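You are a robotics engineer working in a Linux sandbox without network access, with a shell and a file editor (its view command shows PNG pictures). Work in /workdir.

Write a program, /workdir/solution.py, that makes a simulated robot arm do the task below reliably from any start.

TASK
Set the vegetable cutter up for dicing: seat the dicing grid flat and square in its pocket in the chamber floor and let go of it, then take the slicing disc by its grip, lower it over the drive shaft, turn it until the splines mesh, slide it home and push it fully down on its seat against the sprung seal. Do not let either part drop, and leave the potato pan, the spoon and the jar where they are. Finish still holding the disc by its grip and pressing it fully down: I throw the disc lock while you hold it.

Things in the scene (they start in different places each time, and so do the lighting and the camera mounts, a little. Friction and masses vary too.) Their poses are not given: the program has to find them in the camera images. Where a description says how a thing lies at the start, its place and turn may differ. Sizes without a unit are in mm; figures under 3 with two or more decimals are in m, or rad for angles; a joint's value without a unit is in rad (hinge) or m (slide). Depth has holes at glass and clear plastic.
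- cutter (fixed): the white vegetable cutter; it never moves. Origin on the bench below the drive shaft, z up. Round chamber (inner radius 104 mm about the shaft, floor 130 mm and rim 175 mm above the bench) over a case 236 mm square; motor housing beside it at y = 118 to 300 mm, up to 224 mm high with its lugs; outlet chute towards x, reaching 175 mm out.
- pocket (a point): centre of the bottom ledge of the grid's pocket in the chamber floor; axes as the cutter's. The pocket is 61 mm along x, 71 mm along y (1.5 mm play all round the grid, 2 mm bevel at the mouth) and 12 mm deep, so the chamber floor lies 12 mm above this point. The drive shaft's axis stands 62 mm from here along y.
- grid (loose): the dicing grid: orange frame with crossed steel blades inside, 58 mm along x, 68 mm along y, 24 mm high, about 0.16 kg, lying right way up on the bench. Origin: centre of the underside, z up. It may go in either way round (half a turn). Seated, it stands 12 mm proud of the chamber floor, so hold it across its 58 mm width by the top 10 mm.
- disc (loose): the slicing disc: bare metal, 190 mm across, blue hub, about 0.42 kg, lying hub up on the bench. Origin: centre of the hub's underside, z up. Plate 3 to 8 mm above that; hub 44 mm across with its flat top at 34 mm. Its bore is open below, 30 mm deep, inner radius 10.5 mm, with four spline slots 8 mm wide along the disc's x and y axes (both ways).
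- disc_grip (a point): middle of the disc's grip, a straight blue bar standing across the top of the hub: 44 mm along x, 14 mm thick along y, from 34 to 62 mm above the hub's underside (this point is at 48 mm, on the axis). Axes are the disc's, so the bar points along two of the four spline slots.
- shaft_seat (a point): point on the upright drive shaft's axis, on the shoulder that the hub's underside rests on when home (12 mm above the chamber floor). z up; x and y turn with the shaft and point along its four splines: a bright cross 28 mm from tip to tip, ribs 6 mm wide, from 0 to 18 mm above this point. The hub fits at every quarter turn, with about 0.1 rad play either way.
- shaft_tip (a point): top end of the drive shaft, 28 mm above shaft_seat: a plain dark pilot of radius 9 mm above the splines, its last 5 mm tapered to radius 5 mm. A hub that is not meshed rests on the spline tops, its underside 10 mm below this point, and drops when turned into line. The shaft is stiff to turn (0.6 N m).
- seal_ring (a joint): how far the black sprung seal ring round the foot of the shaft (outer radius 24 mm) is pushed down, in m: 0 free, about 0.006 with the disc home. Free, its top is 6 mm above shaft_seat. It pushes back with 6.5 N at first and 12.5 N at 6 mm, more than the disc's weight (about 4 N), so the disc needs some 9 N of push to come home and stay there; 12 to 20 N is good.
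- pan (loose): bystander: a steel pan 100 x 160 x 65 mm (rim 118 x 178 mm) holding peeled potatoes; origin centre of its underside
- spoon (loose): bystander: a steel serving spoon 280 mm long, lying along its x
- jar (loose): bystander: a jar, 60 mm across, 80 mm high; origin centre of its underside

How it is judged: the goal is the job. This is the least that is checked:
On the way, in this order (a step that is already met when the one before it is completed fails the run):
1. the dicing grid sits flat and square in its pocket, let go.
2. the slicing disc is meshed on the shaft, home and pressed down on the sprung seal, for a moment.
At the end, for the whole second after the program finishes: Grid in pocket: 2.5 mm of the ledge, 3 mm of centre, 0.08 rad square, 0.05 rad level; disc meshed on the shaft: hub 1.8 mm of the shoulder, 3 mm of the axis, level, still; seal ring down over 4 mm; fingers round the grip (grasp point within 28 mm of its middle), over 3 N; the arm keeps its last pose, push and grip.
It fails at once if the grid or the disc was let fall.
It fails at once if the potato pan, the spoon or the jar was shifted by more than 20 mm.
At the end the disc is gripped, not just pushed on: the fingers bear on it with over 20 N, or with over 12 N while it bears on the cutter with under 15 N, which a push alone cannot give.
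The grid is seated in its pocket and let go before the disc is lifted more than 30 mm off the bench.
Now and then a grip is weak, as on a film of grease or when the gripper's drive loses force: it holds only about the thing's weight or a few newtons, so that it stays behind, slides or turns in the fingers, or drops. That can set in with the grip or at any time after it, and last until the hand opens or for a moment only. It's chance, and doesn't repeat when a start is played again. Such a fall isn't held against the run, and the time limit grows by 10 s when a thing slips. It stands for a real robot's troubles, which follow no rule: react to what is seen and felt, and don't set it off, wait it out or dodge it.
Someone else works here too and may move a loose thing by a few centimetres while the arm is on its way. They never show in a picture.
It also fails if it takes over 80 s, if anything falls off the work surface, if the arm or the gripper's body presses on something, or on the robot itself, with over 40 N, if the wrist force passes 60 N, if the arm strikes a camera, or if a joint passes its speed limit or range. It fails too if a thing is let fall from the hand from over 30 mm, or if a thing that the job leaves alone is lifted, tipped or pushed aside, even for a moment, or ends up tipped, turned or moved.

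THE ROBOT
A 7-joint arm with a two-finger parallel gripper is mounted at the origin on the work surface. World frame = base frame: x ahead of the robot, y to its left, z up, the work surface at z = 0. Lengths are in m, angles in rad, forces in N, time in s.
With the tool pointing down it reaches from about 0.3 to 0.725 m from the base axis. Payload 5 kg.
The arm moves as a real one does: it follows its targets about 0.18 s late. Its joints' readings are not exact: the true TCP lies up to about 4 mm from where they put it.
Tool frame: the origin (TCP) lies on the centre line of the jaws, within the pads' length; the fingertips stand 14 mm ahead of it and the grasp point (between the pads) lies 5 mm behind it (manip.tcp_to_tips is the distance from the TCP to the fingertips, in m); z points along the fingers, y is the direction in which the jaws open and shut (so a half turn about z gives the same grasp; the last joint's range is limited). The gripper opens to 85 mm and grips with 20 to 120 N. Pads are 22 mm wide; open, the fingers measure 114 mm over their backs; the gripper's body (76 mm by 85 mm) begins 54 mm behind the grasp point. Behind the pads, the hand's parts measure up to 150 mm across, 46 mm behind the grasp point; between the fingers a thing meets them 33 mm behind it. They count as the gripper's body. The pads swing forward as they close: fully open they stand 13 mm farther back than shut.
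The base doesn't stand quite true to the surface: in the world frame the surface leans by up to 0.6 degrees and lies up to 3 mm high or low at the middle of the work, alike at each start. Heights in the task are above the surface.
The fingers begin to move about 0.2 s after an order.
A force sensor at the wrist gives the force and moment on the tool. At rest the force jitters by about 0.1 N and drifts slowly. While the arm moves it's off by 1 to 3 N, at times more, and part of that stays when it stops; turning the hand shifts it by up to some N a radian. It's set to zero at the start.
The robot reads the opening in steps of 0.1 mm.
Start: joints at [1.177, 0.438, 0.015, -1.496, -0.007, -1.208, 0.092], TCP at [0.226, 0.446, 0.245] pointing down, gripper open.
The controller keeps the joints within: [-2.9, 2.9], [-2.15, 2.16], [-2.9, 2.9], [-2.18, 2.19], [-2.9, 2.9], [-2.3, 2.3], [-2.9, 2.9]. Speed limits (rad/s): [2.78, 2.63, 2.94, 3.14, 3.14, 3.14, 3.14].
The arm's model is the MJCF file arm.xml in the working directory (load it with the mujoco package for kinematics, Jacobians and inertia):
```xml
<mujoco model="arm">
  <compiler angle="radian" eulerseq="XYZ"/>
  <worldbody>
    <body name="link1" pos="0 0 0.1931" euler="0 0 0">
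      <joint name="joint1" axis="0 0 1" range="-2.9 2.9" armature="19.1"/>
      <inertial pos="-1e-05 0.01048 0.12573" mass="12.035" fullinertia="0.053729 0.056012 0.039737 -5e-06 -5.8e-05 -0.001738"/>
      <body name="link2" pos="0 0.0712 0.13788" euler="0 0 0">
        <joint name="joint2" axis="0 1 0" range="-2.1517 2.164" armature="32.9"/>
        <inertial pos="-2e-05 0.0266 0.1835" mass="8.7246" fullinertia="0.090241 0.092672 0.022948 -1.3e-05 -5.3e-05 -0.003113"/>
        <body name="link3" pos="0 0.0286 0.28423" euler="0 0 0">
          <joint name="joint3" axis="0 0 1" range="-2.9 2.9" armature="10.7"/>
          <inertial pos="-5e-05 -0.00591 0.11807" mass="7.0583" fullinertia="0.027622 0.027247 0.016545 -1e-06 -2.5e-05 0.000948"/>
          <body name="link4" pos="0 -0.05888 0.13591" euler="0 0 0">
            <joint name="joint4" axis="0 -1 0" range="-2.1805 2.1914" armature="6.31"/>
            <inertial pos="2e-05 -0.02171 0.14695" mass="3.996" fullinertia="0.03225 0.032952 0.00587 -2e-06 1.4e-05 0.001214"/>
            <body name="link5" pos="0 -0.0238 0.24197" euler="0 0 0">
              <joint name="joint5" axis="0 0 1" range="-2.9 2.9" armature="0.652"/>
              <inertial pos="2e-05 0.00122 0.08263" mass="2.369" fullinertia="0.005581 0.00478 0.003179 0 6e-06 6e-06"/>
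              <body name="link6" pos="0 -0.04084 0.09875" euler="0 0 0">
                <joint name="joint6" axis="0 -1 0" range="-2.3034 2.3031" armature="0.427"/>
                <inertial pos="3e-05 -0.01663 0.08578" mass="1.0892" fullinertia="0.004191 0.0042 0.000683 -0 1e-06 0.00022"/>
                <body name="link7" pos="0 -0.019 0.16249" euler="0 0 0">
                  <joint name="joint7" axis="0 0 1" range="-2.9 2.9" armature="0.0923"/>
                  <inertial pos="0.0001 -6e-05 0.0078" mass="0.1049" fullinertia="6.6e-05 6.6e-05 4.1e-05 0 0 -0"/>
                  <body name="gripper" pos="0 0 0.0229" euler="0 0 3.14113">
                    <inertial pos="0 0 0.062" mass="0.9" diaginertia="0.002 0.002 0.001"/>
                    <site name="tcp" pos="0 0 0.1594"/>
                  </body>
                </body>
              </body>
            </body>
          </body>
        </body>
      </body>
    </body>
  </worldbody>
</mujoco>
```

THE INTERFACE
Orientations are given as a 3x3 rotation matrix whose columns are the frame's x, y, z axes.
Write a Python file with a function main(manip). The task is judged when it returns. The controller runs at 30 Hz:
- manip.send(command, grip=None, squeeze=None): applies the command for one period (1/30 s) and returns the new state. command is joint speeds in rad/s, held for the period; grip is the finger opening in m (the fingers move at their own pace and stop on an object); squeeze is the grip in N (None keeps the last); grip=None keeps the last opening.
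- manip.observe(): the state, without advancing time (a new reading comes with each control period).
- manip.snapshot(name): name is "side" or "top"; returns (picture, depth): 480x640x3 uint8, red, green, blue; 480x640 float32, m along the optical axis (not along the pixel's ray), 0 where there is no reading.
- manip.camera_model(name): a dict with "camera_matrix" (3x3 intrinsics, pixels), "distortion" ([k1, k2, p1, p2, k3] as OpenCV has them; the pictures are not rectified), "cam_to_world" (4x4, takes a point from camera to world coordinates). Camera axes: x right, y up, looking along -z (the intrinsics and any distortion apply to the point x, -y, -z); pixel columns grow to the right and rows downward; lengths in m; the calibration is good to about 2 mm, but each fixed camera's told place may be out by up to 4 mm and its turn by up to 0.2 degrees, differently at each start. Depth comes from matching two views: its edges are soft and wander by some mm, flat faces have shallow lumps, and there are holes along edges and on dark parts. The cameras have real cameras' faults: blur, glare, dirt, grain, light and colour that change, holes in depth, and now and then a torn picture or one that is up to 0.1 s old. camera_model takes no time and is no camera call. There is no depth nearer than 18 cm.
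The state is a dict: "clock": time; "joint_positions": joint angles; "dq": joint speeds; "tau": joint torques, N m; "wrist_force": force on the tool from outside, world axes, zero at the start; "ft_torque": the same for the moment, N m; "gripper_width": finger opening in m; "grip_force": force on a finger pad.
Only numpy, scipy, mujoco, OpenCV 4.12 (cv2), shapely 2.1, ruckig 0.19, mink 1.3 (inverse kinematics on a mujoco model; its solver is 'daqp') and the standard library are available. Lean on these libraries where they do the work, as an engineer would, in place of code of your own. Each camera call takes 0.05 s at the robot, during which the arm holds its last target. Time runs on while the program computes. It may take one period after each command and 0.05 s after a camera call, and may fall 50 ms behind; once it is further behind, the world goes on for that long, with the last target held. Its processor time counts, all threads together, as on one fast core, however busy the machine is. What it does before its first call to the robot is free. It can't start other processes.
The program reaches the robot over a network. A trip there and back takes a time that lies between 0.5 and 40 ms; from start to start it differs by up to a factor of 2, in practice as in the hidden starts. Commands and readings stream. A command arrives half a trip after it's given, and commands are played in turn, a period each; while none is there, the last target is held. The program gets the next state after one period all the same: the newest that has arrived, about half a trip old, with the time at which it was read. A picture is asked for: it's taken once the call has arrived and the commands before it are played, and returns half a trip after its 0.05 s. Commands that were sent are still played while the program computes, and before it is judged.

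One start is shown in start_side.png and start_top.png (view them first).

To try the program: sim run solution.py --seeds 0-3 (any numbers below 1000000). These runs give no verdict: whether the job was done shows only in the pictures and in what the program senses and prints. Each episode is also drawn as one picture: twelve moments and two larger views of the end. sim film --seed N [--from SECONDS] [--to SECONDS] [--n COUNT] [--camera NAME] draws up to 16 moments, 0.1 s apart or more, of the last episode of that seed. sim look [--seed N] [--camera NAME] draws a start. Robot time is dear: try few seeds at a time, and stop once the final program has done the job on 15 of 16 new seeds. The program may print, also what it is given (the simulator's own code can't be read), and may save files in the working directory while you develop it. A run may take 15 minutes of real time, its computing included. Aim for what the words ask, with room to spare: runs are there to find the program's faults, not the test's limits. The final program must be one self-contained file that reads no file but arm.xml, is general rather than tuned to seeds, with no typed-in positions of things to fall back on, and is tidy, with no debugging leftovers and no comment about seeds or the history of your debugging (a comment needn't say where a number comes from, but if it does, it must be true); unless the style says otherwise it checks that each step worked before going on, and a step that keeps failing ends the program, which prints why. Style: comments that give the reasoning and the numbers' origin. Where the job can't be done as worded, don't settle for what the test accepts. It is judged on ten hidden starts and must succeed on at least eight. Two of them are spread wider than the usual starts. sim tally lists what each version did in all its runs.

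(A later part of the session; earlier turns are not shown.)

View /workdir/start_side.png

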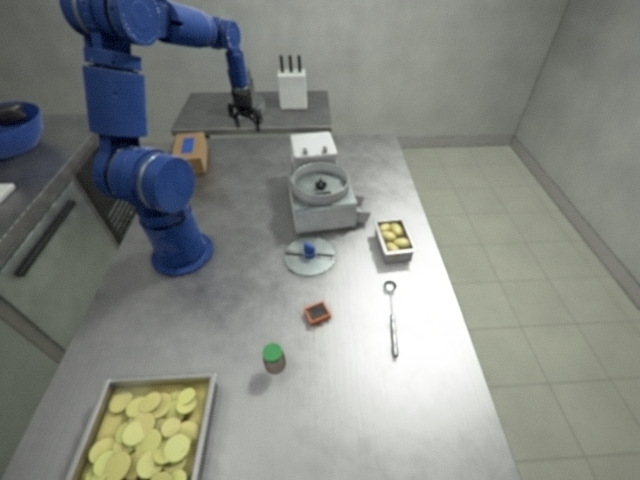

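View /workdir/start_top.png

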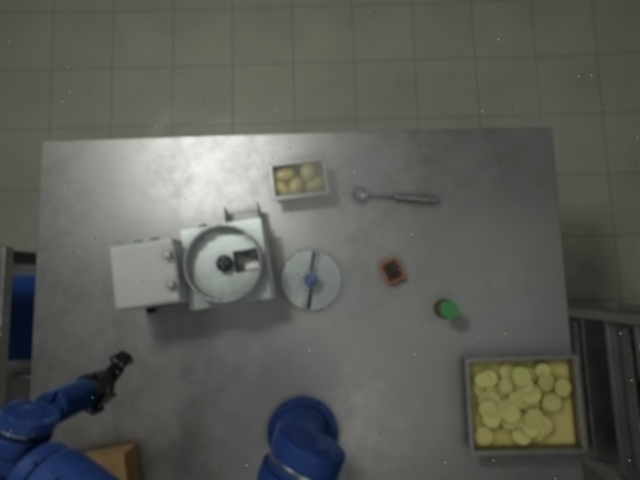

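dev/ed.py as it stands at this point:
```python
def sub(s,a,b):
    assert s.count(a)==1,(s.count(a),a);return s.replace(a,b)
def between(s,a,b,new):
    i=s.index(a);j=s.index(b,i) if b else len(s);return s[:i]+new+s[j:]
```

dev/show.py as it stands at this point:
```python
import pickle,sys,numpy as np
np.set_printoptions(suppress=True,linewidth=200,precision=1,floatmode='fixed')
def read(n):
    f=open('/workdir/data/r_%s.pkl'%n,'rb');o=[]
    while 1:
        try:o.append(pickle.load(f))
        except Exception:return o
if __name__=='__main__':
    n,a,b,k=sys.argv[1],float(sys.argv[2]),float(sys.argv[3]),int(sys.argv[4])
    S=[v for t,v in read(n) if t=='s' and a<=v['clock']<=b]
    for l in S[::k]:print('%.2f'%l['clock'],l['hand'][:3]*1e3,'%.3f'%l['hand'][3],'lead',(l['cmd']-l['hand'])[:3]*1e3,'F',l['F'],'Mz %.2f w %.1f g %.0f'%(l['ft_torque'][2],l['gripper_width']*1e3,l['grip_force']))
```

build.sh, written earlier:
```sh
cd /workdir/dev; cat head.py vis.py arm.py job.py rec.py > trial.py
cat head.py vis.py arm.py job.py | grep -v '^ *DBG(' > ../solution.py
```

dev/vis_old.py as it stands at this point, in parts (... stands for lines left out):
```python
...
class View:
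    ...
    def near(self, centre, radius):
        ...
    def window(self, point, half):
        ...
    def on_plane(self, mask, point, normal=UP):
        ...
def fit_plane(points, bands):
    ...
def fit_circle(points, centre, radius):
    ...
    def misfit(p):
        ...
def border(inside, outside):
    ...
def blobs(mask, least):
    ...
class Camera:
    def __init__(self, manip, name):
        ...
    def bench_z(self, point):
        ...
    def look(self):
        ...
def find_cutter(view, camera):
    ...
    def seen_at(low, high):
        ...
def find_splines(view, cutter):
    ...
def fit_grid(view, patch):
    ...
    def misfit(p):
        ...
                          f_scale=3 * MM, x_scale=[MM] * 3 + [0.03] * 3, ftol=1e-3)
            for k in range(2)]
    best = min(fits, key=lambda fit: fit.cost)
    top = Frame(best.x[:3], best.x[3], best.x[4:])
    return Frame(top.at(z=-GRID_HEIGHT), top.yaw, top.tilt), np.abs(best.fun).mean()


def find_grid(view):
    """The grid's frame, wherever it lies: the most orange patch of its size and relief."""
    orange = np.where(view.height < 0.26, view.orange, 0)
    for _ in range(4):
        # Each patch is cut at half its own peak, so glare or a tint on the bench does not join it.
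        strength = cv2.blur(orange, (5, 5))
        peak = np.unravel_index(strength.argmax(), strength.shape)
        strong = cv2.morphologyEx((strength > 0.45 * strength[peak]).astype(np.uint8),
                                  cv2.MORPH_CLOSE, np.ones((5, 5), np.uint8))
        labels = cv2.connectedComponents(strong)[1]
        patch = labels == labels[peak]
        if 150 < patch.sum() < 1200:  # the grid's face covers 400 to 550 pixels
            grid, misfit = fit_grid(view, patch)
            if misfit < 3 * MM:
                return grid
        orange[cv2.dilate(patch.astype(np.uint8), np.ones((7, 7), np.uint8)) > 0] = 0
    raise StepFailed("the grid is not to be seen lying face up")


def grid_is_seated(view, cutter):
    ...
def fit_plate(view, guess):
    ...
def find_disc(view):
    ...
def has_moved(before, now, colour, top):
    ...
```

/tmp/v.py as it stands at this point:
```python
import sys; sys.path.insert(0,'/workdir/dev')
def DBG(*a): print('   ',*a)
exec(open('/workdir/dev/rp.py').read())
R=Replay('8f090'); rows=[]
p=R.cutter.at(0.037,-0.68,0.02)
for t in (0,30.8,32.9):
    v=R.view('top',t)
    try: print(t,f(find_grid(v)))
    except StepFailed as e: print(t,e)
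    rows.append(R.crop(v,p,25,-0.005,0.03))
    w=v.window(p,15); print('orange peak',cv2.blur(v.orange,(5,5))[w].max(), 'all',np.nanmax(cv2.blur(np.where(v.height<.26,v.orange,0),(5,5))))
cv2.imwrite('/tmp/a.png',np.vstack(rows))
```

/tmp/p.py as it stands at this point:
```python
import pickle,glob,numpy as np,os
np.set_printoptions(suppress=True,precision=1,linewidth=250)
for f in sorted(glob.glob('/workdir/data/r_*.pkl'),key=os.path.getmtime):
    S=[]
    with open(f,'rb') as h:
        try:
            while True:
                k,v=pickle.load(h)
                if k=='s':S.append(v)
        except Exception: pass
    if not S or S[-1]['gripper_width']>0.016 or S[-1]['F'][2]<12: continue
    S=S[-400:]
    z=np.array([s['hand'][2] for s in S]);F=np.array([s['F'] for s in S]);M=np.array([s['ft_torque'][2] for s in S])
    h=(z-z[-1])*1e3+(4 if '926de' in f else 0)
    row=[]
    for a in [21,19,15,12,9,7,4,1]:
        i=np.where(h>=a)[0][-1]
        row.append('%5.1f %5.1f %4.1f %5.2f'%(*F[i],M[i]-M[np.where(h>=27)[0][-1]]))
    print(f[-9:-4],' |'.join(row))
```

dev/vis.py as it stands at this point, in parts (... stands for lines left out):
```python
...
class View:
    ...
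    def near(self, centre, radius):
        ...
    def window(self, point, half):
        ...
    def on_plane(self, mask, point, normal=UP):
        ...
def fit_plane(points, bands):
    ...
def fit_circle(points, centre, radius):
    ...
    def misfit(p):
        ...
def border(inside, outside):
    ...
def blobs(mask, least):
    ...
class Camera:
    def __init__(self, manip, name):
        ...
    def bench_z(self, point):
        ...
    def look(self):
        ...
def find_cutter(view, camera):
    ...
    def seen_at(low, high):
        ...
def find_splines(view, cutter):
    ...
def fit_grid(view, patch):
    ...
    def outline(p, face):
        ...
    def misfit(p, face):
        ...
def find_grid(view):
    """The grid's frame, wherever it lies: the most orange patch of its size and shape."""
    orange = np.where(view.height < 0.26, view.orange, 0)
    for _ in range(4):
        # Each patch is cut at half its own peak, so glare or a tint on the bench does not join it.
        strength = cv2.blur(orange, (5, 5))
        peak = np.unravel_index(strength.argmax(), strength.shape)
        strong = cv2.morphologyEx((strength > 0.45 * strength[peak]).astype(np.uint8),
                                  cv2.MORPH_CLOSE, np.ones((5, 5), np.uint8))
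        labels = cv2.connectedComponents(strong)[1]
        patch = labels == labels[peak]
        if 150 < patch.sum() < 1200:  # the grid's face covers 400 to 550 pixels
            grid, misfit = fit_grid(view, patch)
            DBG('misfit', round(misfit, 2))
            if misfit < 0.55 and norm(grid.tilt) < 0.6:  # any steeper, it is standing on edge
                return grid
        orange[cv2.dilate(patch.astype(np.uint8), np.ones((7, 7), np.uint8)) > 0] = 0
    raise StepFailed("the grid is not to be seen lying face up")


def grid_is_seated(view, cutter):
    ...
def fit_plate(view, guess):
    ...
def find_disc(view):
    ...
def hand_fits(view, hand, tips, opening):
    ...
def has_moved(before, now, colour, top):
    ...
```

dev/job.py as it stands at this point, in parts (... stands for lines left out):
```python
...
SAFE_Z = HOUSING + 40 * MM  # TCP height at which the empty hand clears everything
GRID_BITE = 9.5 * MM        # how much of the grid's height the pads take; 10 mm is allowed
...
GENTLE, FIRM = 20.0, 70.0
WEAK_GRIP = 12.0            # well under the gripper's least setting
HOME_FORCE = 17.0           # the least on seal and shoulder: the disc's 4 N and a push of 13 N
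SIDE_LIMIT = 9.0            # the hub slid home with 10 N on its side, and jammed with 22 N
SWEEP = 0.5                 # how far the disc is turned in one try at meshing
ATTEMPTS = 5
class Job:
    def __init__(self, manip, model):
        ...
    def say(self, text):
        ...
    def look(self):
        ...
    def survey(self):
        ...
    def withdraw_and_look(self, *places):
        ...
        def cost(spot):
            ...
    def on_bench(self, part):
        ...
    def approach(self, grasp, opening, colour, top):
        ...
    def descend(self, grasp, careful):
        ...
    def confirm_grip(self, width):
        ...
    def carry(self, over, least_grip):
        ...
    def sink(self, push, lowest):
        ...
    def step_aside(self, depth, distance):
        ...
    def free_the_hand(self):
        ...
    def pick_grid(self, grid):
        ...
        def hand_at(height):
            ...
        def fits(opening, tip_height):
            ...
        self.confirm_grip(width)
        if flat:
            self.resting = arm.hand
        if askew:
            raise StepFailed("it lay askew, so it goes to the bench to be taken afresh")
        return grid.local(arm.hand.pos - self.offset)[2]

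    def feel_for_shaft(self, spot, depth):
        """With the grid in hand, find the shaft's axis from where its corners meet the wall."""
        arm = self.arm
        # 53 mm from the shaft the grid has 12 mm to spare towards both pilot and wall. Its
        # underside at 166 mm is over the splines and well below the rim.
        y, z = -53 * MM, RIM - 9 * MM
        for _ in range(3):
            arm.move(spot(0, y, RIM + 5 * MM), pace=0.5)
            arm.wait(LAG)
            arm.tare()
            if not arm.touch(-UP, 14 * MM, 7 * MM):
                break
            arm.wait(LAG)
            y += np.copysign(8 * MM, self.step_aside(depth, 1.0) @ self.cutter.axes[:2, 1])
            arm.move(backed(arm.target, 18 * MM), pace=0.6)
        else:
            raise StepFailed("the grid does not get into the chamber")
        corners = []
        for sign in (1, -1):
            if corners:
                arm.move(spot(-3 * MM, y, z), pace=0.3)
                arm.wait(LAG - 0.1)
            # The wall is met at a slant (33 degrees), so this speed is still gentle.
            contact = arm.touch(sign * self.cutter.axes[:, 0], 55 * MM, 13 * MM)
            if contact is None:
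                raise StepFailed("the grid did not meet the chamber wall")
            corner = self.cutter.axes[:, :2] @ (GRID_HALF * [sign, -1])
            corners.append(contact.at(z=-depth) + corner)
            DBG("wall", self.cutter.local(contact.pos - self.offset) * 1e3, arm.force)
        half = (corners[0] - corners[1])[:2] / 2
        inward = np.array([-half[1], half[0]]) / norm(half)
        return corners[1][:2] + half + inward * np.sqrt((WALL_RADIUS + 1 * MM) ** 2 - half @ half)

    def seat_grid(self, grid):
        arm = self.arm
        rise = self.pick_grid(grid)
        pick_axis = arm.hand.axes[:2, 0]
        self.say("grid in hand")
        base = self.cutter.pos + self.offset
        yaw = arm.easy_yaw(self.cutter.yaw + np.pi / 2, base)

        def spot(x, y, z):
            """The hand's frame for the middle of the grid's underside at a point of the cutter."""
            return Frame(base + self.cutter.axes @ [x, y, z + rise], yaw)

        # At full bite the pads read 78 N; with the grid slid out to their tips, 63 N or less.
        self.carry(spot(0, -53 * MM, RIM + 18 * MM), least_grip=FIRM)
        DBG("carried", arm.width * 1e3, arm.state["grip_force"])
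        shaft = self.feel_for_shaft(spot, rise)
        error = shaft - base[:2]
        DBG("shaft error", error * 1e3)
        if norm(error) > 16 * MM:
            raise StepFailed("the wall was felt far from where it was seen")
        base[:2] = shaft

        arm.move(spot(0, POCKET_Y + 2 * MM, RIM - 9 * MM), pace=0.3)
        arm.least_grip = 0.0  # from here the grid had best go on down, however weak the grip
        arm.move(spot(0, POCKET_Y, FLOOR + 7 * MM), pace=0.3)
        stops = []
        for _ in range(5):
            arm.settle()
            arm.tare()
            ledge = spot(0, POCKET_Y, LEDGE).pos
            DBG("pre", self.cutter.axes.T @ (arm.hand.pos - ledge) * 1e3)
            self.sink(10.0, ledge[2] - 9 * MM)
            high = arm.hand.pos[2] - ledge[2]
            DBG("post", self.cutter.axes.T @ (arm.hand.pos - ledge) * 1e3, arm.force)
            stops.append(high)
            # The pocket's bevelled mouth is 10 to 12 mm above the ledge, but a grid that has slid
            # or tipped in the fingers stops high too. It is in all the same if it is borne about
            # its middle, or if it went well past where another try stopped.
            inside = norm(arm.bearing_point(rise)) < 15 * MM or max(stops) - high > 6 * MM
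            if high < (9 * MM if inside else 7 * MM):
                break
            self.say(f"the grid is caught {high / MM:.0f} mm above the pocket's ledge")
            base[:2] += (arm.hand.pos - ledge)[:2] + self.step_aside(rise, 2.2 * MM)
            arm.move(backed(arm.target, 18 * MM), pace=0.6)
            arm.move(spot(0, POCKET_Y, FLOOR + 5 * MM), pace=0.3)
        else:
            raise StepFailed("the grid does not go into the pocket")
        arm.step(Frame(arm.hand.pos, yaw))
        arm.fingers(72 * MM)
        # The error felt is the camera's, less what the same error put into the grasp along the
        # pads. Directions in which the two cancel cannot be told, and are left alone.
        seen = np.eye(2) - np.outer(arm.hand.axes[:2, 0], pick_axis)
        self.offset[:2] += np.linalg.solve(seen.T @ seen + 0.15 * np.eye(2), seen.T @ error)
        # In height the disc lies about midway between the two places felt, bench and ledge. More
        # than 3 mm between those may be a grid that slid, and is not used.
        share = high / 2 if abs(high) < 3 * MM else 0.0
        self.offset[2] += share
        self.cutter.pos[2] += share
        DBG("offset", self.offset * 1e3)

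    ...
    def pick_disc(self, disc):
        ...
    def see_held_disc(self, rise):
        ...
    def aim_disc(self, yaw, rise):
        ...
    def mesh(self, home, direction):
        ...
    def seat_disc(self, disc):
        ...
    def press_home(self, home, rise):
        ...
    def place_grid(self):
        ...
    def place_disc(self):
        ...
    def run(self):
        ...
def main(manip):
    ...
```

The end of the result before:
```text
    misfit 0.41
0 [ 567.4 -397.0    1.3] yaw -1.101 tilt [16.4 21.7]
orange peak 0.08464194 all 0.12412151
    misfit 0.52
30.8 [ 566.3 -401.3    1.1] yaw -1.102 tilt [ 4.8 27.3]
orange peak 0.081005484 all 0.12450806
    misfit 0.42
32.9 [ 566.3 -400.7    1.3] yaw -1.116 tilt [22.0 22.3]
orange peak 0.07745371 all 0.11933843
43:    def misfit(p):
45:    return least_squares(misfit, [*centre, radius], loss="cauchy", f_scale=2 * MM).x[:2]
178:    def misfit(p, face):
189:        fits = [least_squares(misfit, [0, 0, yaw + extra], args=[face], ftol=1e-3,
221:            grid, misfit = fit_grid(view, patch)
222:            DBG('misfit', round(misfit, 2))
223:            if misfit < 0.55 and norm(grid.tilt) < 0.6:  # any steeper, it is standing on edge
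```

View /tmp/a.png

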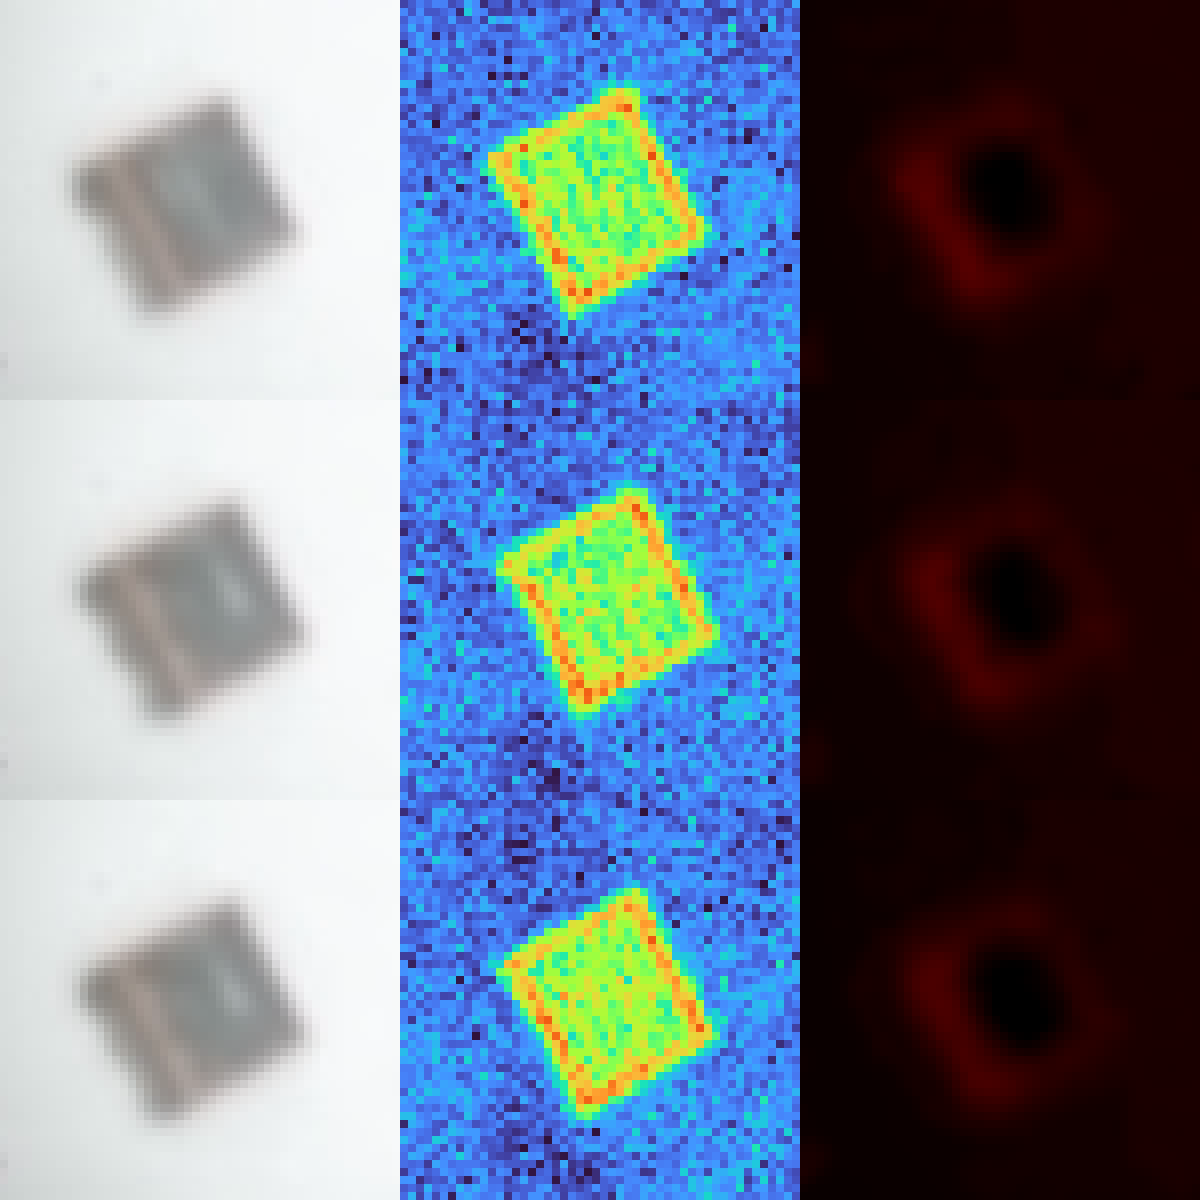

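```bash
cd /workdir/dev && grep -n "def find_grid" -B2 -A45 vis_old.py | head -90; cat common.py | head -40; cat > /tmp/v.py <<'EOF'
import sys,glob; sys.path.insert(0,'/workdir/dev')
M=[]
def DBG(*a): M.append(a[1])
exec(open('/workdir/dev/rp.py').read())
rows=[]
for fn in sorted(glob.glob('/workdir/data/r_*.pkl')):
    R=Replay(fn[-9:-4]); v=R.view('top',0); g=find_grid(v)
    rows.append(cv2.resize(R.crop(v,g.at(z=0.02),22,-0.005,0.03)[:,:800],(400,200),interpolation=cv2.INTER_AREA))
while len(rows)%4: rows.append(0*rows[0])
cv2.imwrite('/tmp/a.png',np.vstack([np.hstack(rows[i:i+4]) for i in range(0,len(rows),4)]))
print(M)
EOF
python /tmp/v.py
```

View /tmp/a.png

```text
186-
187-
188:def find_grid(view):
189-    """The grid's frame, wherever it lies: the most orange patch of its size and relief."""
190-    orange = np.where(view.height < 0.26, view.orange, 0)
191-    for _ in range(4):
192-        # Each patch is cut at half its own peak, so glare or a tint on the bench does not join it.
193-        strength = cv2.blur(orange, (5, 5))
194-        peak = np.unravel_index(strength.argmax(), strength.shape)
195-        strong = cv2.morphologyEx((strength > 0.45 * strength[peak]).astype(np.uint8),
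196-                                  cv2.MORPH_CLOSE, np.ones((5, 5), np.uint8))
197-        labels = cv2.connectedComponents(strong)[1]
198-        patch = labels == labels[peak]
199-        if 150 < patch.sum() < 1200:  # the grid's face covers 400 to 550 pixels
200-            grid, misfit = fit_grid(view, patch)
201-            if misfit < 3 * MM:
202-                return grid
203-        orange[cv2.dilate(patch.astype(np.uint8), np.ones((7, 7), np.uint8)) > 0] = 0
204-    raise StepFailed("the grid is not to be seen lying face up")
205-
206-
207-def grid_is_seated(view, cutter):
208-    """Whether there is orange all round the pocket, and no end of the frame standing too high."""
209-    pocket = cutter.at(y=POCKET_Y, z=FLOOR + 8 * MM)
210-    window = view.window(pocket, 24)
211-    x, y, _ = Frame(pocket, cutter.yaw).local(view.on_plane(window, pocket)).T
212-    orange, height = view.orange[window].ravel(), view.height[window].ravel()
213-    sides = [np.median(orange[(np.abs(across - half + 5 * MM) < 3 * MM) & (np.abs(along) < 0.02)])
214-             for across, along, half in ((x, y, GRID_HALF[0]), (-x, y, GRID_HALF[0]),
215-                                         (y, x, GRID_HALF[1]), (-y, x, GRID_HALF[1]))]
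216-    # Only the long sides are clear of the soft edges of the rim and of the seal ring.
217-    floor = np.nanmedian(height[(np.abs(np.abs(x) - 0.045) < 8 * MM) & (np.abs(y - 0.015) < 0.015)])
218-    ends = [np.nanpercentile(height[(np.abs(across - GRID_HALF[0]) < 6 * MM)
219-                                    & (np.abs(y - end) < 10 * MM)], 85) - floor
220-            for across in (x, -x) for end in (-12 * MM, 22 * MM)]
221-    DBG("seated?", np.array(sides), np.array(ends) * 1e3, floor * 1e3)
222-    # The thin frame reads some 6 mm low: 6 mm proud if seated, 16 mm if caught on the mouth.
223-    return min(sides) > 0.03 and max(ends) < 12 * MM
224-
225-
226-def fit_plate(view, guess):
227-    """The disc's frame (without its turn) from the plate's face and edge, given a rough one."""
228-    local = guess.local(view.points[view.near(guess.pos, DISC_RADIUS)])
229-    radius = norm(local[:, :2])
230-    face = local[(radius > 0.03) & (radius < 0.08) & (np.abs(local[:, 2] - PLATE_TOP) < 0.03)]
231-    if len(face) < 300:
232-        raise StepFailed("the disc's plate is not where it should be")
233-    a, b, c = fit_plane(face, [0.03, 0.015, 0.008, 0.005, 0.004])
import numpy as np, pickle, glob, cv2
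def load(k): return pickle.load(open(glob.glob('/workdir/data/c%d_*.pkl'%k)[0],'rb'))
def rays(c):
    u,v=np.meshgrid(np.arange(640.),np.arange(480.))
    n=cv2.undistortPoints(np.stack([u,v],-1).reshape(-1,1,2),c['camera_matrix'],c['distortion']).reshape(480,640,2)
    return np.stack([n[...,0],-n[...,1],-np.ones((480,640))],-1)@c['cam_to_world'][:3,:3].T
def proj(c,P):
    T=c['cam_to_world'];p=(P-T[:3,3])@T[:3,:3];x=p[...,0]/-p[...,2];y=p[...,1]/p[...,2]
    r=x*x+y*y;k=c['distortion'];f=1+k[0]*r+k[1]*r*r;K=c['camera_matrix']
    return np.stack([K[0,0]*x*f+K[0,2],K[1,1]*y*f+K[1,2]],-1)
[np.float64(0.13), np.float64(0.11), np.float64(0.07), np.float64(0.15), np.float64(0.08), np.float64(0.28), np.float64(0.1), np.float64(0.15), np.float64(0.17), np.float64(0.08), np.float64(0.08), np.float64(0.41), np.float64(0.14), np.float64(0.15), np.float64(0.07), np.float64(0.07), np.float64(0.12), np.float64(0.13), np.float64(0.11)]
```

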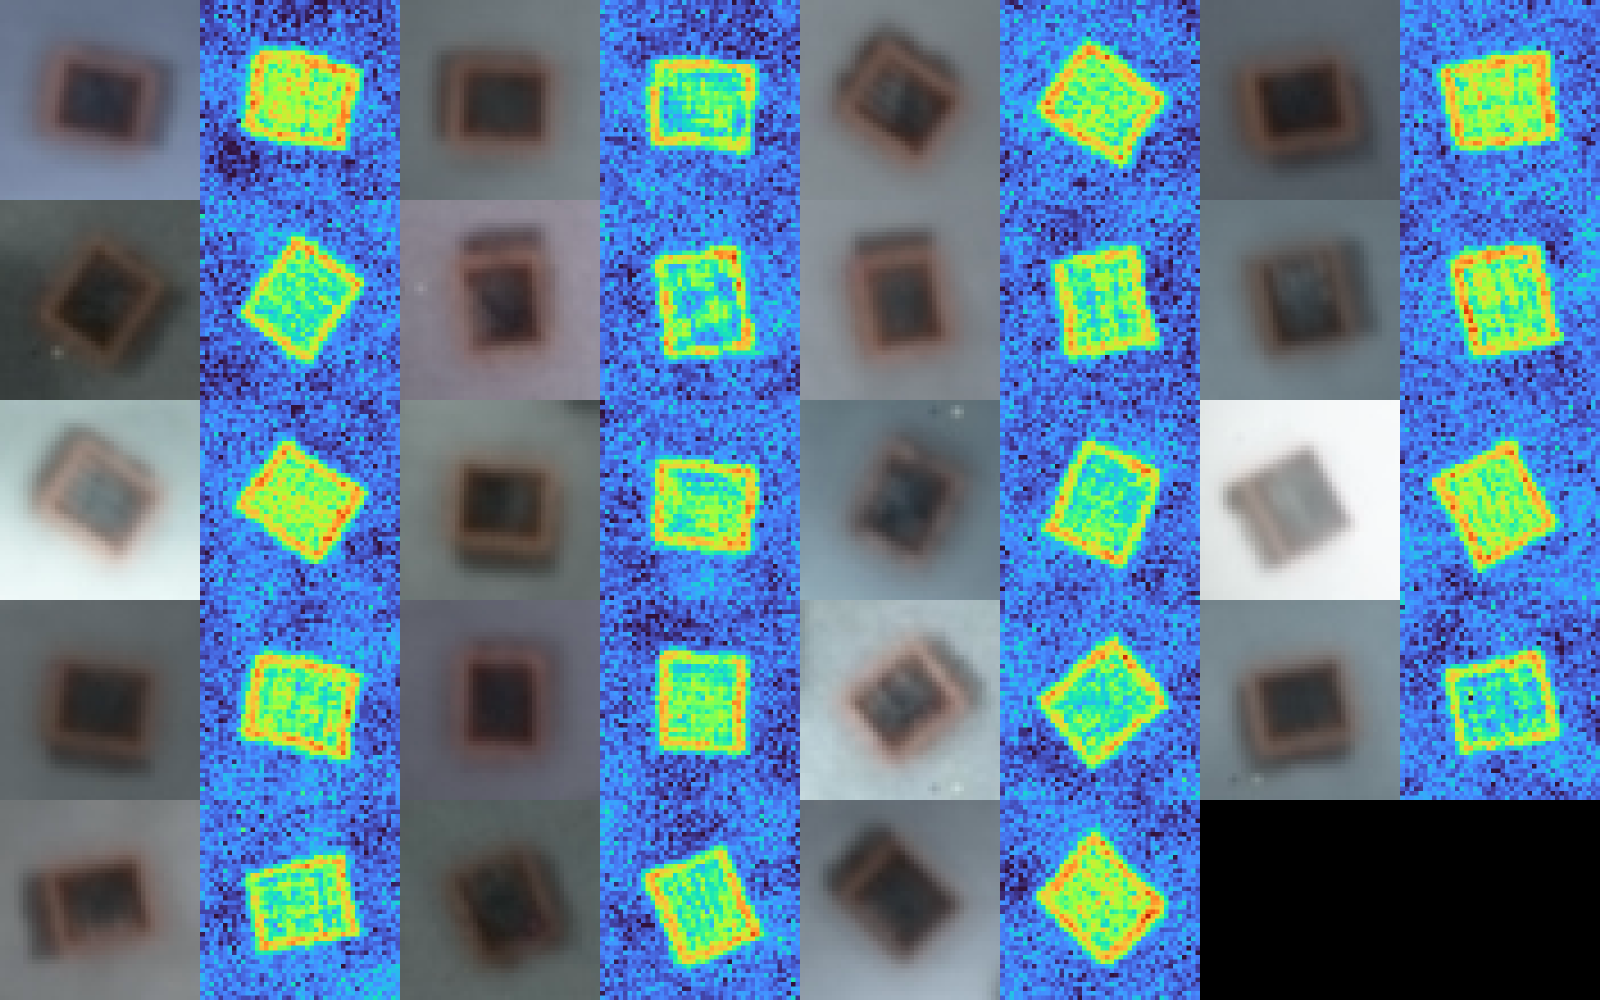

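```bash
cd /workdir/dev && cat > /tmp/e.py <<'EOF'
import sys; sys.path.insert(0,'/workdir/dev')
from ed import *
s=open('vis.py').read()
s=sub(s,'''def find_grid(view):
    """The grid's frame, wherever it lies: the most orange patch of its size and shape."""
''','''def grid_by_relief(view):
    """The grid's frame from depth alone if it lies flat and free on the bench, else None."""
    for patch in blobs(view.height > 0.4 * GRID_HEIGHT, 150):
        if patch.sum() > 1200 or abs(np.percentile(view.height[patch], 90) - GRID_HEIGHT) > 7 * MM:
            continue
        centre, size, angle = cv2.minAreaRect(view.points[patch, :2])
        if np.abs(np.sort(size) - 2 * GRID_HALF).max() < 8 * MM:
            bench = np.median((view.points[..., 2] - view.height)[patch])
            return Frame(np.r_[centre, bench], np.radians(angle + 90 * (size[0] > size[1])))
    return None


def find_grid(view):
    """The grid's frame, wherever it lies: the most orange patch of its size and shape.

    Glare can wash the orange out. The misfit, otherwise under 0.3, shows that; then depth is used.
    """
    relief = grid_by_relief(view)
''')
s=sub(s,'''            if misfit < 0.55 and norm(grid.tilt) < 0.6:  # any steeper, it is standing on edge
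''','''            # Any steeper than 0.6 rad, it is standing on edge.
            if misfit < (0.3 if relief else 0.55) and norm(grid.tilt) < 0.6:
''')
s=sub(s,'''    raise StepFailed("the grid is not to be seen lying face up")''','''    if relief is None:
        raise StepFailed("the grid is not to be seen lying face up")
    return relief''')
open('vis.py','w').write(s)
EOF
python /tmp/e.py; cat > /tmp/v.py <<'EOF'
import sys,glob,time; sys.path.insert(0,'/workdir/dev')
M=[]
def DBG(*a): M.append(a[1])
exec(open('/workdir/dev/rp.py').read())
g0=grid_by_relief
for fn in sorted(glob.glob('/workdir/data/r_*.pkl')):
    R=Replay(fn[-9:-4])
    for t in R.times()[:3]:
        v=R.view('top',t); t0=time.process_time(); r=g0(v); dt=time.process_time()-t0
        grid_by_relief=lambda v:None
        try: g=find_grid(v)
        except StepFailed: g=None
        grid_by_relief=g0
        if r is None: print(fn[-9:-4],round(t),'relief none; colour z',g and g.pos[2].round(3)); continue
        if g is None: print(fn[-9:-4],round(t),'colour none',f(r)); continue
        print(fn[-9:-4],round(t),'d',g.local(r.pos)*1e3,'dyaw %.3f'%wrap(r.yaw-g.yaw,np.pi),M[-1],'%.3f'%dt)
EOF
python /tmp/v.py
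```

```text
2362d 0 d [-2.2  1.6 -0.4] dyaw 0.041 0.13 0.007
2362d 28 relief none; colour z 0.12
2362d 35 relief none; colour z None
2cf31 0 d [-0.3  2.0  2.2] dyaw -0.030 0.11 0.007
2cf31 27 relief none; colour z 0.119
2cf31 35 relief none; colour z None
3332f 0 d [-2.6 -0.0 -0.4] dyaw 0.013 0.07 0.007
3332f 29 relief none; colour z 0.112
3332f 35 relief none; colour z None
39486 0 relief none; colour z 0.007
39486 7 d [ 2.4 -2.1 -0.4] dyaw -0.035 0.15 0.007
39486 33 relief none; colour z 0.119
4b2fc 0 d [ 0.3 -2.2  1.1] dyaw -0.040 0.08 0.008
4b2fc 6 d [-0.6 -0.1  2.3] dyaw -0.028 0.07 0.008
4b2fc 37 relief none; colour z 0.116
59c31 0 d [-0.2 -0.7  1.2] dyaw 0.018 0.28 0.007
59c31 26 relief none; colour z 0.115
59c31 37 relief none; colour z 0.116
5e577 0 d [-1.3 -0.5  1.6] dyaw 0.007 0.1 0.007
5e577 27 relief none; colour z 0.112
5e577 34 relief none; colour z None
62a50 0 d [-3.8 -0.9 -0.1] dyaw 0.025 0.15 0.008
62a50 27 relief none; colour z 0.118
62a50 33 relief none; colour z None
790f6 0 d [-1.4 -1.1  0.3] dyaw 0.025 0.17 0.007
790f6 27 relief none; colour z 0.132
790f6 44 d [-2.0 -0.8 -0.4] dyaw -0.045 0.16 0.007
7cd50 0 d [-0.7 -1.9  0.3] dyaw -0.011 0.08 0.007
7cd50 28 relief none; colour z 0.116
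7cd50 35 relief none; colour z 0.117
868a6 0 d [ 0.3 -1.5  1.8] dyaw 0.053 0.08 0.007
868a6 28 relief none; colour z 0.119
868a6 35 relief none; colour z None
8f090 0 d [ 1.7 -0.8  0.6] dyaw -0.009 0.41 0.007
8f090 31 relief none; colour z 0.001
8f090 33 d [ 2.1 -0.5  0.6] dyaw 0.033 0.42 0.008
926de 0 d [-0.7  0.5 -0.4] dyaw -0.056 0.14 0.007
926de 7 d [ 1.1 -0.8  0.2] dyaw -0.039 0.11 0.007
926de 19 d [0.9 2.1 0.1] dyaw 0.014 0.09 0.008
a0d01 0 d [ 0.3 -0.8  0.7] dyaw -0.069 0.15 0.007
a0d01 28 d [-1.5  0.7  0.7] dyaw 0.011 0.16 0.007
a0d01 54 relief none; colour z 0.124
cb219 0 d [ 0.2 -0.3  1.3] dyaw 0.007 0.07 0.007
cb219 6 d [-1.1 -1.9  1.9] dyaw -0.038 0.08 0.007
cb219 16 d [-1.4 -0.9  1.7] dyaw -0.013 0.07 0.007
ce4da 0 d [-0.4  0.8  1.9] dyaw 0.022 0.07 0.008
ce4da 32 relief none; colour z 0.115
ce4da 40 relief none; colour z None
d2fb2 0 d [0.4 1.0 0.9] dyaw 0.006 0.12 0.007
d2fb2 29 relief none; colour z 0.118
d2fb2 37 relief none; colour z 0.156
d5a9a 0 d [-0.7  1.4  0.6] dyaw 0.038 0.13 0.007
d5a9a 7 d [0.5 0.0 0.1] dyaw -0.045 0.13 0.008
d5a9a 35 relief none; colour z 0.124
ded43 0 d [ 1.0 -0.0 -0.6] dyaw 0.045 0.11 0.007
ded43 7 d [-0.0 -0.8 -0.2] dyaw -0.002 0.08 0.007
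ded43 33 relief none; colour z 0.118
```

```bash
cd /workdir/dev && cat > /tmp/v.py <<'EOF'
import sys,glob,time; sys.path.insert(0,'/workdir/dev')
def DBG(*a): pass
exec(open('/workdir/dev/rp.py').read())
for fn in sorted(glob.glob('/workdir/data/r_*.pkl')):
    R=Replay(fn[-9:-4])
    for t in R.times()[:2]:
        v=R.view('top',t); o=[]
        for patch in blobs(v.height > 0.4 * GRID_HEIGHT, 80):
            h=np.percentile(v.height[patch], 90)
            if patch.sum()>1200 or h>0.04: continue
            c,size,a=cv2.minAreaRect(v.points[patch,:2]); o.append('%d px h%.0f %s'%(patch.sum(),h*1e3,np.sort(size)*1e3))
        print(fn[-9:-4],round(t),o)
EOF
python /tmp/v.py
```

```text
2362d 0 ['231 px h19 [ 20.0 144.0]', '396 px h19 [62.7 73.6]']
2362d 28 ['224 px h20 [ 18.6 138.8]', '112 px h13 [51.2 54.7]', '104 px h13 [39.4 54.5]']
2cf31 0 ['242 px h21 [ 20.5 144.3]', '172 px h18 [60.6 71.6]']
2cf31 27 ['235 px h20 [ 20.2 142.4]']
3332f 0 ['230 px h20 [ 21.7 139.8]', '349 px h19 [65.0 71.6]', '100 px h13 [44.7 50.3]']
3332f 29 ['235 px h21 [ 20.0 139.8]', '81 px h13 [37.6 49.1]', '104 px h13 [39.5 58.7]']
39486 0 ['251 px h21 [ 22.6 150.5]', '406 px h19 [63.6 76.4]']
39486 7 ['249 px h21 [ 22.4 151.3]', '362 px h19 [64.3 74.7]']
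4b2fc 0 ['232 px h20 [ 20.0 145.1]', '222 px h18 [60.0 72.3]']
4b2fc 6 ['227 px h20 [ 20.3 147.4]', '240 px h17 [62.3 72.2]', '102 px h13 [40.9 55.8]']
59c31 0 ['257 px h20 [ 24.9 162.3]', '183 px h19 [58.9 74.1]', '80 px h13 [43.5 52.9]']
59c31 26 ['253 px h21 [ 22.7 140.9]']
5e577 0 ['215 px h20 [ 19.9 140.2]', '285 px h18 [64.9 72.2]']
5e577 27 ['227 px h20 [ 20.9 140.5]']
62a50 0 ['258 px h21 [ 22.3 140.7]', '358 px h19 [64.8 72.8]']
62a50 27 ['260 px h21 [ 23.2 140.4]']
790f6 0 ['240 px h19 [ 23.0 147.3]', '118 px h13 [50.9 62.1]', '387 px h19 [62.5 71.7]', '91 px h13 [40.8 57.1]']
790f6 27 ['248 px h20 [ 23.2 146.3]', '92 px h14 [40.2 47.0]']
7cd50 0 ['251 px h20 [ 22.2 142.9]', '286 px h19 [61.4 70.8]']
7cd50 28 ['263 px h20 [ 22.8 151.9]']
868a6 0 ['235 px h20 [ 22.6 138.6]', '245 px h18 [62.9 71.8]']
868a6 28 ['239 px h20 [ 22.5 139.8]']
8f090 0 ['244 px h20 [ 23.8 141.4]', '375 px h19 [65.4 72.4]', '141 px h12 [46.1 77.4]']
8f090 31 ['247 px h20 [ 23.5 142.7]', '391 px h19 [66.5 69.5]']
926de 0 ['283 px h20 [ 22.9 170.7]', '114 px h12 [54.6 63.0]', '352 px h19 [62.4 74.3]']
926de 7 ['262 px h20 [ 19.8 158.3]', '359 px h19 [63.7 74.5]']
a0d01 0 ['224 px h21 [ 20.7 140.6]', '278 px h19 [62.1 67.5]']
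a0d01 28 ['234 px h20 [ 23.1 143.6]', '290 px h18 [60.6 70.1]']
cb219 0 ['231 px h21 [ 19.7 145.4]', '216 px h19 [63.6 73.0]']
cb219 6 ['241 px h20 [ 20.6 163.4]', '240 px h18 [63.6 70.5]']
ce4da 0 ['235 px h20 [ 21.7 144.8]', '182 px h18 [63.0 70.3]']
ce4da 32 ['237 px h20 [ 21.6 151.1]', '118 px h13 [50.1 84.5]']
d2fb2 0 ['225 px h20 [ 20.8 137.9]', '253 px h18 [58.2 70.8]', '220 px h14 [56.5 74.9]']
d2fb2 29 ['227 px h20 [ 19.5 145.1]', '185 px h13 [55.5 57.5]']
d5a9a 0 ['232 px h21 [ 20.9 141.7]', '96 px h12 [32.9 93.6]', '277 px h19 [62.3 70.7]']
d5a9a 7 ['240 px h20 [ 20.7 148.3]', '339 px h19 [63.6 70.2]', '127 px h12 [50.9 79.8]']
ded43 0 ['239 px h20 [ 20.3 140.4]', '81 px h13 [35.4 55.7]', '408 px h19 [62.6 74.9]']
ded43 7 ['254 px h21 [ 21.0 143.5]', '382 px h19 [62.5 72.8]']
```

```bash
cd /workdir/dev && cat > /tmp/e.py <<'EOF'
import sys; sys.path.insert(0,'/workdir/dev')
from ed import *
s=open('vis.py').read()
s=between(s,'''    for patch in blobs(view.height > 0.4 * GRID_HEIGHT, 150):''','''            bench = np.median''','''    # With its soft edges it read 17 to 19 mm high and about 4 mm too large; lumps on the disc's
    # plate, which can be of the same size, read up to 14 mm high.
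    for patch in blobs(view.height > 0.4 * GRID_HEIGHT, 120):
        if patch.sum() > 1200 or not 16 * MM < np.percentile(view.height[patch], 90) < 26 * MM:
            continue
        centre, size, angle = cv2.minAreaRect(view.points[patch, :2])
        if np.abs(np.sort(size) - 2 * GRID_HALF - 4 * MM).max() < 7 * MM:
''')
open('vis.py','w').write(s)
s=open('job.py').read()
print(s[s.index('    def feel_for_shaft'):s.index('    def seat_grid')])
EOF
python /tmp/e.py; python show.py 8f090 15.5 18 3
```

```text
    def feel_for_shaft(self, spot, depth):
        """With the grid in hand, find the shaft's axis from where its corners meet the wall."""
        arm = self.arm
        # 53 mm from the shaft the grid has 12 mm to spare towards both pilot and wall. Its
        # underside at 166 mm is over the splines and well below the rim.
        y, z = -53 * MM, RIM - 9 * MM
        for _ in range(3):
            arm.move(spot(0, y, RIM + 5 * MM), pace=0.5)
            arm.wait(LAG)
            arm.tare()
            if not arm.touch(-UP, 14 * MM, 7 * MM):
                break
            arm.wait(LAG)
            y += np.copysign(8 * MM, self.step_aside(depth, 1.0) @ self.cutter.axes[:2, 1])
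            arm.move(backed(arm.target, 18 * MM), pace=0.6)
        else:
            raise StepFailed("the grid does not get into the chamber")
        corners = []
        for sign in (1, -1):
            if corners:
                arm.move(spot(-3 * MM, y, z), pace=0.3)
                arm.wait(LAG - 0.1)
            # The wall is met at a slant (33 degrees), so this speed is still gentle.
            contact = arm.touch(sign * self.cutter.axes[:, 0], 55 * MM, 13 * MM)
            if contact is None:
                raise StepFailed("the grid did not meet the chamber wall")
            corner = self.cutter.axes[:, :2] @ (GRID_HALF * [sign, -1])
            corners.append(contact.at(z=-depth) + corner)
            DBG("wall", self.cutter.local(contact.pos - self.offset) * 1e3, arm.force)
        half = (corners[0] - corners[1])[:2] / 2
        inward = np.array([-half[1], half[0]]) / norm(half)
        return corners[1][:2] + half + inward * np.sqrt((WALL_RADIUS + 1 * MM) ** 2 - half @ half)


15.50 [542.4 229.9 195.8] 1.550 lead [-0.5  0.6 -1.9] F [-0.0 -0.3  0.6] Mz 0.03 w 55.7 g 79
15.60 [542.5 229.9 195.3] 1.550 lead [-0.6  0.6 -2.0] F [-0.1 -0.2  0.4] Mz 0.04 w 55.7 g 79
15.70 [542.5 229.9 194.5] 1.550 lead [-0.6  0.6 -2.0] F [-0.1 -0.2  0.4] Mz 0.03 w 55.7 g 79
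15.80 [542.5 229.9 193.8] 1.550 lead [-0.6  0.6 -1.9] F [-0.1  0.0  0.3] Mz 0.04 w 55.7 g 79
15.90 [542.4 229.9 193.1] 1.550 lead [-0.6  0.6 -1.9] F [-0.1  0.2  0.3] Mz 0.02 w 55.7 g 79
16.00 [542.5 229.9 192.4] 1.550 lead [-0.6  0.5 -1.9] F [-0.1 -0.1  0.3] Mz 0.04 w 55.7 g 79
16.10 [542.4 229.9 191.7] 1.550 lead [-0.6  0.6 -1.9] F [-0.1 -0.2  0.2] Mz 0.04 w 55.7 g 79
16.20 [542.5 229.9 191.0] 1.550 lead [-0.6  0.5 -1.9] F [ 0.2 -0.2  0.4] Mz 0.04 w 55.7 g 79
16.30 [542.4 229.9 190.3] 1.550 lead [-0.6  0.6 -1.9] F [-0.1 -0.0  0.4] Mz 0.03 w 55.7 g 79
16.40 [542.5 229.9 189.6] 1.550 lead [-0.6  0.6 -1.9] F [-0.0  0.0  0.3] Mz 0.03 w 55.7 g 79
16.50 [542.5 229.9 188.9] 1.550 lead [-0.6  0.5 -1.9] F [-0.0  0.0  0.6] Mz 0.03 w 55.7 g 79
16.60 [542.5 229.9 188.2] 1.550 lead [-0.6  0.6 -2.0] F [-0.1 -0.3  0.3] Mz 0.03 w 55.7 g 79
16.70 [542.4 229.9 187.5] 1.550 lead [-0.6  0.5 -1.9] F [ 0.1 -0.2  0.6] Mz 0.04 w 55.7 g 79
16.80 [542.4 229.9 186.8] 1.550 lead [-0.1  0.6 -1.7] F [ 0.1 -0.2  0.6] Mz 0.04 w 55.7 g 79
16.90 [542.5 229.9 186.2] 1.550 lead [ 1.1  0.5 -1.1] F [-0.0 -0.2  0.5] Mz 0.02 w 55.7 g 79
17.00 [542.2 229.8 185.1] 1.550 lead [ 2.7  0.6 -0.0] F [-0.1 -0.0  0.5] Mz 0.03 w 55.7 g 79
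17.10 [542.1 229.7 183.7] 1.550 lead [4.1 0.7 1.4] F [-0.4 -0.5  0.0] Mz 0.04 w 55.7 g 79
17.20 [544.5 230.9 184.1] 1.550 lead [ 3.0 -0.6  1.0] F [-0.2 -0.5 -0.2] Mz 0.03 w 55.7 g 79
17.30 [547.1 232.7 184.9] 1.553 lead [-2.5 -1.2 -0.5] F [ 0.3 -5.5  0.6] Mz 0.02 w 55.7 g 79
17.40 [547.5 233.4 184.9] 1.554 lead [-3.4 -1.9 -0.5] F [-0.9 -0.8  2.8] Mz 0.05 w 55.7 g 79
17.50 [547.5 233.4 185.0] 1.554 lead [-5.8 -2.4 -0.2] F [0.3 0.3 3.3] Mz 0.03 w 55.7 g 79
17.60 [545.1 232.2 183.3] 1.554 lead [-5.7 -1.6  1.8] F [ 3.1  1.5 12.8] Mz -0.07 w 55.7 g 80
17.70 [540.6 229.9 181.6] 1.552 lead [-1.7  0.6  3.5] F [-0.7 -0.7 -0.7] Mz 0.04 w 55.7 g 79
17.80 [538.6 228.8 182.4] 1.551 lead [0.3 1.7 2.8] F [-0.7 -0.1 -0.0] Mz 0.03 w 55.7 g 79
17.90 [539.2 229.4 184.5] 1.550 lead [-1.1  1.1  0.6] F [-0.1 -0.3  0.3] Mz 0.03 w 55.7 g 79
18.00 [539.3 229.7 185.5] 1.549 lead [-2.6  0.9 -0.4] F [0.1 0.2 0.1] Mz 0.03 w 55.7 g 79
```

```bash
cd /workdir/dev && cat > /tmp/e.py <<'EOF'
import sys; sys.path.insert(0,'/workdir/dev')
from ed import *
s=open('job.py').read()
s=between(s,'''        corners = []
''','''        half = (corners[0]''','''        corners = []
        for _ in range(4):
            sign = -1 if corners else 1
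            # The wall is met at a slant (33 degrees), so this speed is still gentle.
            contact = arm.touch(sign * self.cutter.axes[:, 0], 55 * MM, 13 * MM)
            if contact is None:
                raise StepFailed("the grid did not meet the chamber wall")
            DBG("wall", self.cutter.local(contact.pos - self.offset) * 1e3, arm.force)
            if arm.force @ self.cutter.axes[:, 1] > 0.3 * norm(arm.force):  # the wall pushes inward
                corner = self.cutter.axes[:, :2] @ (GRID_HALF * [sign, -1])
                corners.append(contact.at(z=-depth) + corner)
            else:
                self.say("that was the shaft, not the wall: keeping further from it")
                y -= 7 * MM
            if len(corners) == 2:
                break
            arm.move(spot(-3 * MM, y, z), pace=0.3)
            arm.wait(LAG - 0.1)
        else:
            raise StepFailed("the grid keeps meeting the shaft")
''')
s=sub(s,"the grid has 12 mm to spare towards both pilot and wall. Its","the grid has 11 mm to spare to the pilot and 13 to the wall. Its")
open('job.py','w').write(s)
EOF
python /tmp/e.py; sh build.sh; awk 'length>100{print FILENAME": "FNR": "length}' ../solution.py; cp trial.py trial_faults.py; cat >> trial_faults.py <<'EOF'

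_desc=Job.descend
_n=[0]
def desc(self,grasp,careful):
    if _n[0]==0:
        a=grasp.axes[:2,1]*(0.12 if self.cutter.yaw>0 else -0.12)
        grasp=Frame(grasp.pos,grasp.yaw,tuple(a))
        self.arm.move(Frame(grasp.pos+0.002*UP,grasp.yaw,grasp.tilt),pace=0.3)
    _n[0]+=1
    _desc(self,grasp,careful)
Job.descend=desc
EOF
cd ..; sim run dev/trial_faults.py --seeds 110,107
```

```text
seed 110: ran (48.91 s, 0.75 s of it while the program computed)
  peaks (forces smoothed over 0.04 s; joint_speed as a share of its limit): {'wrist_N': 31.47, 'joint_speed': 0.62}
  printed:
    log 8f090
         [0.0] cutter [ 0.54  0.28 -0.  ] -0.02 disc [ 0.51 -0.1  -0.  ]
         [0.0] misfit 0.26
         [0.0] grid [  35.62 -679.88    5.24] [-0.04  0.03]
         [0.0] opening 85.0 [0.085, 0.078]
         [4.4] match 0.99 0.0
         [8.3] zoff -1.5468970560259332
         [10.8] closed 57.348 22.243549525737762 [-0.02 -0.49 12.04]
     10.8 s  grid in hand
         [11.7] lifted 55.696 78.92058491706848 [ 0.21 -0.05 -2.1 ]
         [13.9] carried 55.696 78.95781755447388
         [17.2] wall [  1.39 -52.12 188.64] [-1.11 -9.04  0.92]
     17.2 s  that was the shaft, not the wall: keeping further from it
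         [20.5] wall [ 30.28 -60.24 190.84] [-3.25  3.6   0.28]
         [22.9] wall [-17.94 -60.19 190.76] [3.21 3.24 0.21]
         [22.9] shaft error [ 6.18 -3.74]
         [24.8] pre [ 0.2   0.59 19.29]
         [27.6] post [ 0.9  -0.88  5.32] [-1.12 -3.46 12.04]
         [28.2] offset [ 5.21  1.04 -1.55]
         [29.9] seated? [0.26 0.23 0.27 0.15] [3.23 5.6  4.63 5.89] 129.59995
     29.9 s  grid seated and let go
         [29.9] disc [ -24.56 -387.54    2.51] [-0.02  0.01]
         [32.5] match 1.0 0.0
         [34.3] closed 13.569999999999999 21.90621256828308 [-0.18  3.   10.35]
     34.3 s  disc in hand
         [35.2] lifted 12.508000000000001 73.83578538894653 [-0.14 -0.14 -3.91]
         [37.7] in hand [ -0.61  -2.   -52.94] 53.275848179617135 [ 0.01 -0.  ] [ 0. -0.] 12.508000000000001 73.94643545150757
     43.6 s  splines meshed after turning 0.21 rad
     47.6 s  pressed 6.1 mm against the seal, seen +0.6 mm from its seat, bearing with 21 N, gripped with 77 N
     47.6 s  disc home and held down: ready for the lock
seed 107: stopped at 80.00 s: out of time (80.0 s, 0.61 s of it while the program computed)
  peaks (forces smoothed over 0.04 s; joint_speed as a share of its limit): {'wrist_N': 35.01, 'joint_speed': 0.49}
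  printed:
    log 5e577
         [0.0] cutter [ 0.52  0.32 -0.01] 0.1 disc [ 0.56 -0.1  -0.  ]
         [0.0] misfit 0.09
         [0.0] grid [-126.95 -695.02    6.79] [ 0.01 -0.  ]
         [0.0] opening 85.0 [0.085, 0.078]
         [4.3] match 1.0 0.0
         [7.8] zoff 0.5509416718035269
         [9.9] closed 57.465999999999994 20.685515999794006 [-0.67  0.36  4.27]
      9.9 s  grid in hand
         [10.8] lifted 55.696 78.59983205795288 [-0.12 -0.15 -0.82]
         [13.2] carried 55.696 78.64529013633728
         [17.2] wall [ 13.75 -53.26 191.01] [-4.36  4.1   0.96]
         [19.8] wall [-22.92 -52.28 190.89] [2.89 3.89 0.7 ]
         [19.8] shaft error [-4.27  6.55]
         [21.9] pre [ 0.38 -0.79 19.1 ]
         [23.8] post [ 0.06  0.47 10.22] [-0.73 -4.65 12.91]
     23.8 s  the grid is caught 10 mm above the pocket's ledge
         [23.8] bearing [-13.8   31.86] [-0.73 -4.65 12.91]
         [25.3] pre [ 0.29  0.11 17.45]
         [27.3] post [0.1  0.69 7.13] [-1.41  1.47 12.19]
     27.3 s  the grid is caught 7 mm above the pocket's ledge
         [27.3] bearing [-19.63 -28.97] [-1.41  1.47 12.19]
         [28.8] pre [-0.45 -0.35 17.21]
         [30.9] post [-0.34  1.58 10.84] [-22.52  -7.    13.97]
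     30.9 s  the grid is caught 11 mm above the pocket's ledge
         [30.9] bearing [-13.38  21.16] [-22.52  -7.    13.97]
         [32.7] pre [ 2.72  2.6  17.54]
         [33.5] post [ 2.66  2.56 16.08] [ 1.31  6.31 11.96]
     33.5 s  the grid is caught 16 mm above the pocket's ledge
         [33.5] bearing [ 37.77 -37.58] [ 1.31  6.31 11.96]
         [35.3] pre [ 0.87 -1.36 18.08]
         [36.0] post [ 1.45 -0.74 17.03] [-7.12 -6.34 13.3 ]
     36.0 s  the grid is caught 17 mm above the pocket's ledge
         [36.0] bearing [ 19.53 -19.99] [-7.12 -6.34 13.3 ]
     37.0 s  grid: the grid does not go into the pocket
         [37.9] lifted 55.696 79.24275398254395 [-2.38  7.22 -8.55]
         [47.5] seated? [ 0.02  0.    0.01 -0.  ] [-2.84 -1.62 -5.87 -3.23] 130.65332
         [47.5] misfit 0.09
         [47.5] grid [-122.84 -703.97    6.68] [-0.04 -0.01]
         [47.5] opening 85.0 [0.085, 0.078]
         [50.0] match 1.0 0.0
         [51.8] closed 57.465999999999994 21.12687438726425 [-1.35 -1.57 16.29]
     51.8 s  grid in hand
         [52.7] lifted 55.696 78.67204427719116 [ 0.22 -0.02 -1.04]
         [55.1] carried 55.696 78.739492893219
         [59.1] wall [ 14.1  -52.65 190.58] [-5.02  4.68  0.95]
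         [61.5] wall [-19.98 -53.57 190.74] [2.83 4.16 0.3 ]
         [61.5] shaft error [-4.6   6.81]
         [63.5] pre [ 0.33 -0.54 19.22]
         [66.6] post [-0.19  0.64  3.83] [-3.77 -5.   14.89]
         [67.1] offset [-4.13  2.8   0.55]
         [68.8] seated? [0.15 0.19 0.22 0.08] [7.03 7.13 5.25 5.74] 130.84766
     68.8 s  grid seated and let go
         [68.8] disc [  -4.85 -425.54    4.93] [-0.01 -0.01]
         [71.3] match 0.99 1.0
         [73.1] closed 13.687999999999999 19.782773852348328 [ 0.54 -0.19  5.65]
     73.1 s  disc in hand
         [74.0] lifted 12.508000000000001 73.76447796821594 [ 0.22  0.15 -4.42]
         [76.6] in hand [  0.77   0.95 -53.83] 53.261883690204435 [ 0.01 -0.01] [ 0. -0.] 12.508000000000001 73.99031281471252
seed 107 drawn, picture: /workdir/pics/film_60_107.png
seed 110 drawn, picture: /workdir/pics/film_60_110.png
2 run
```

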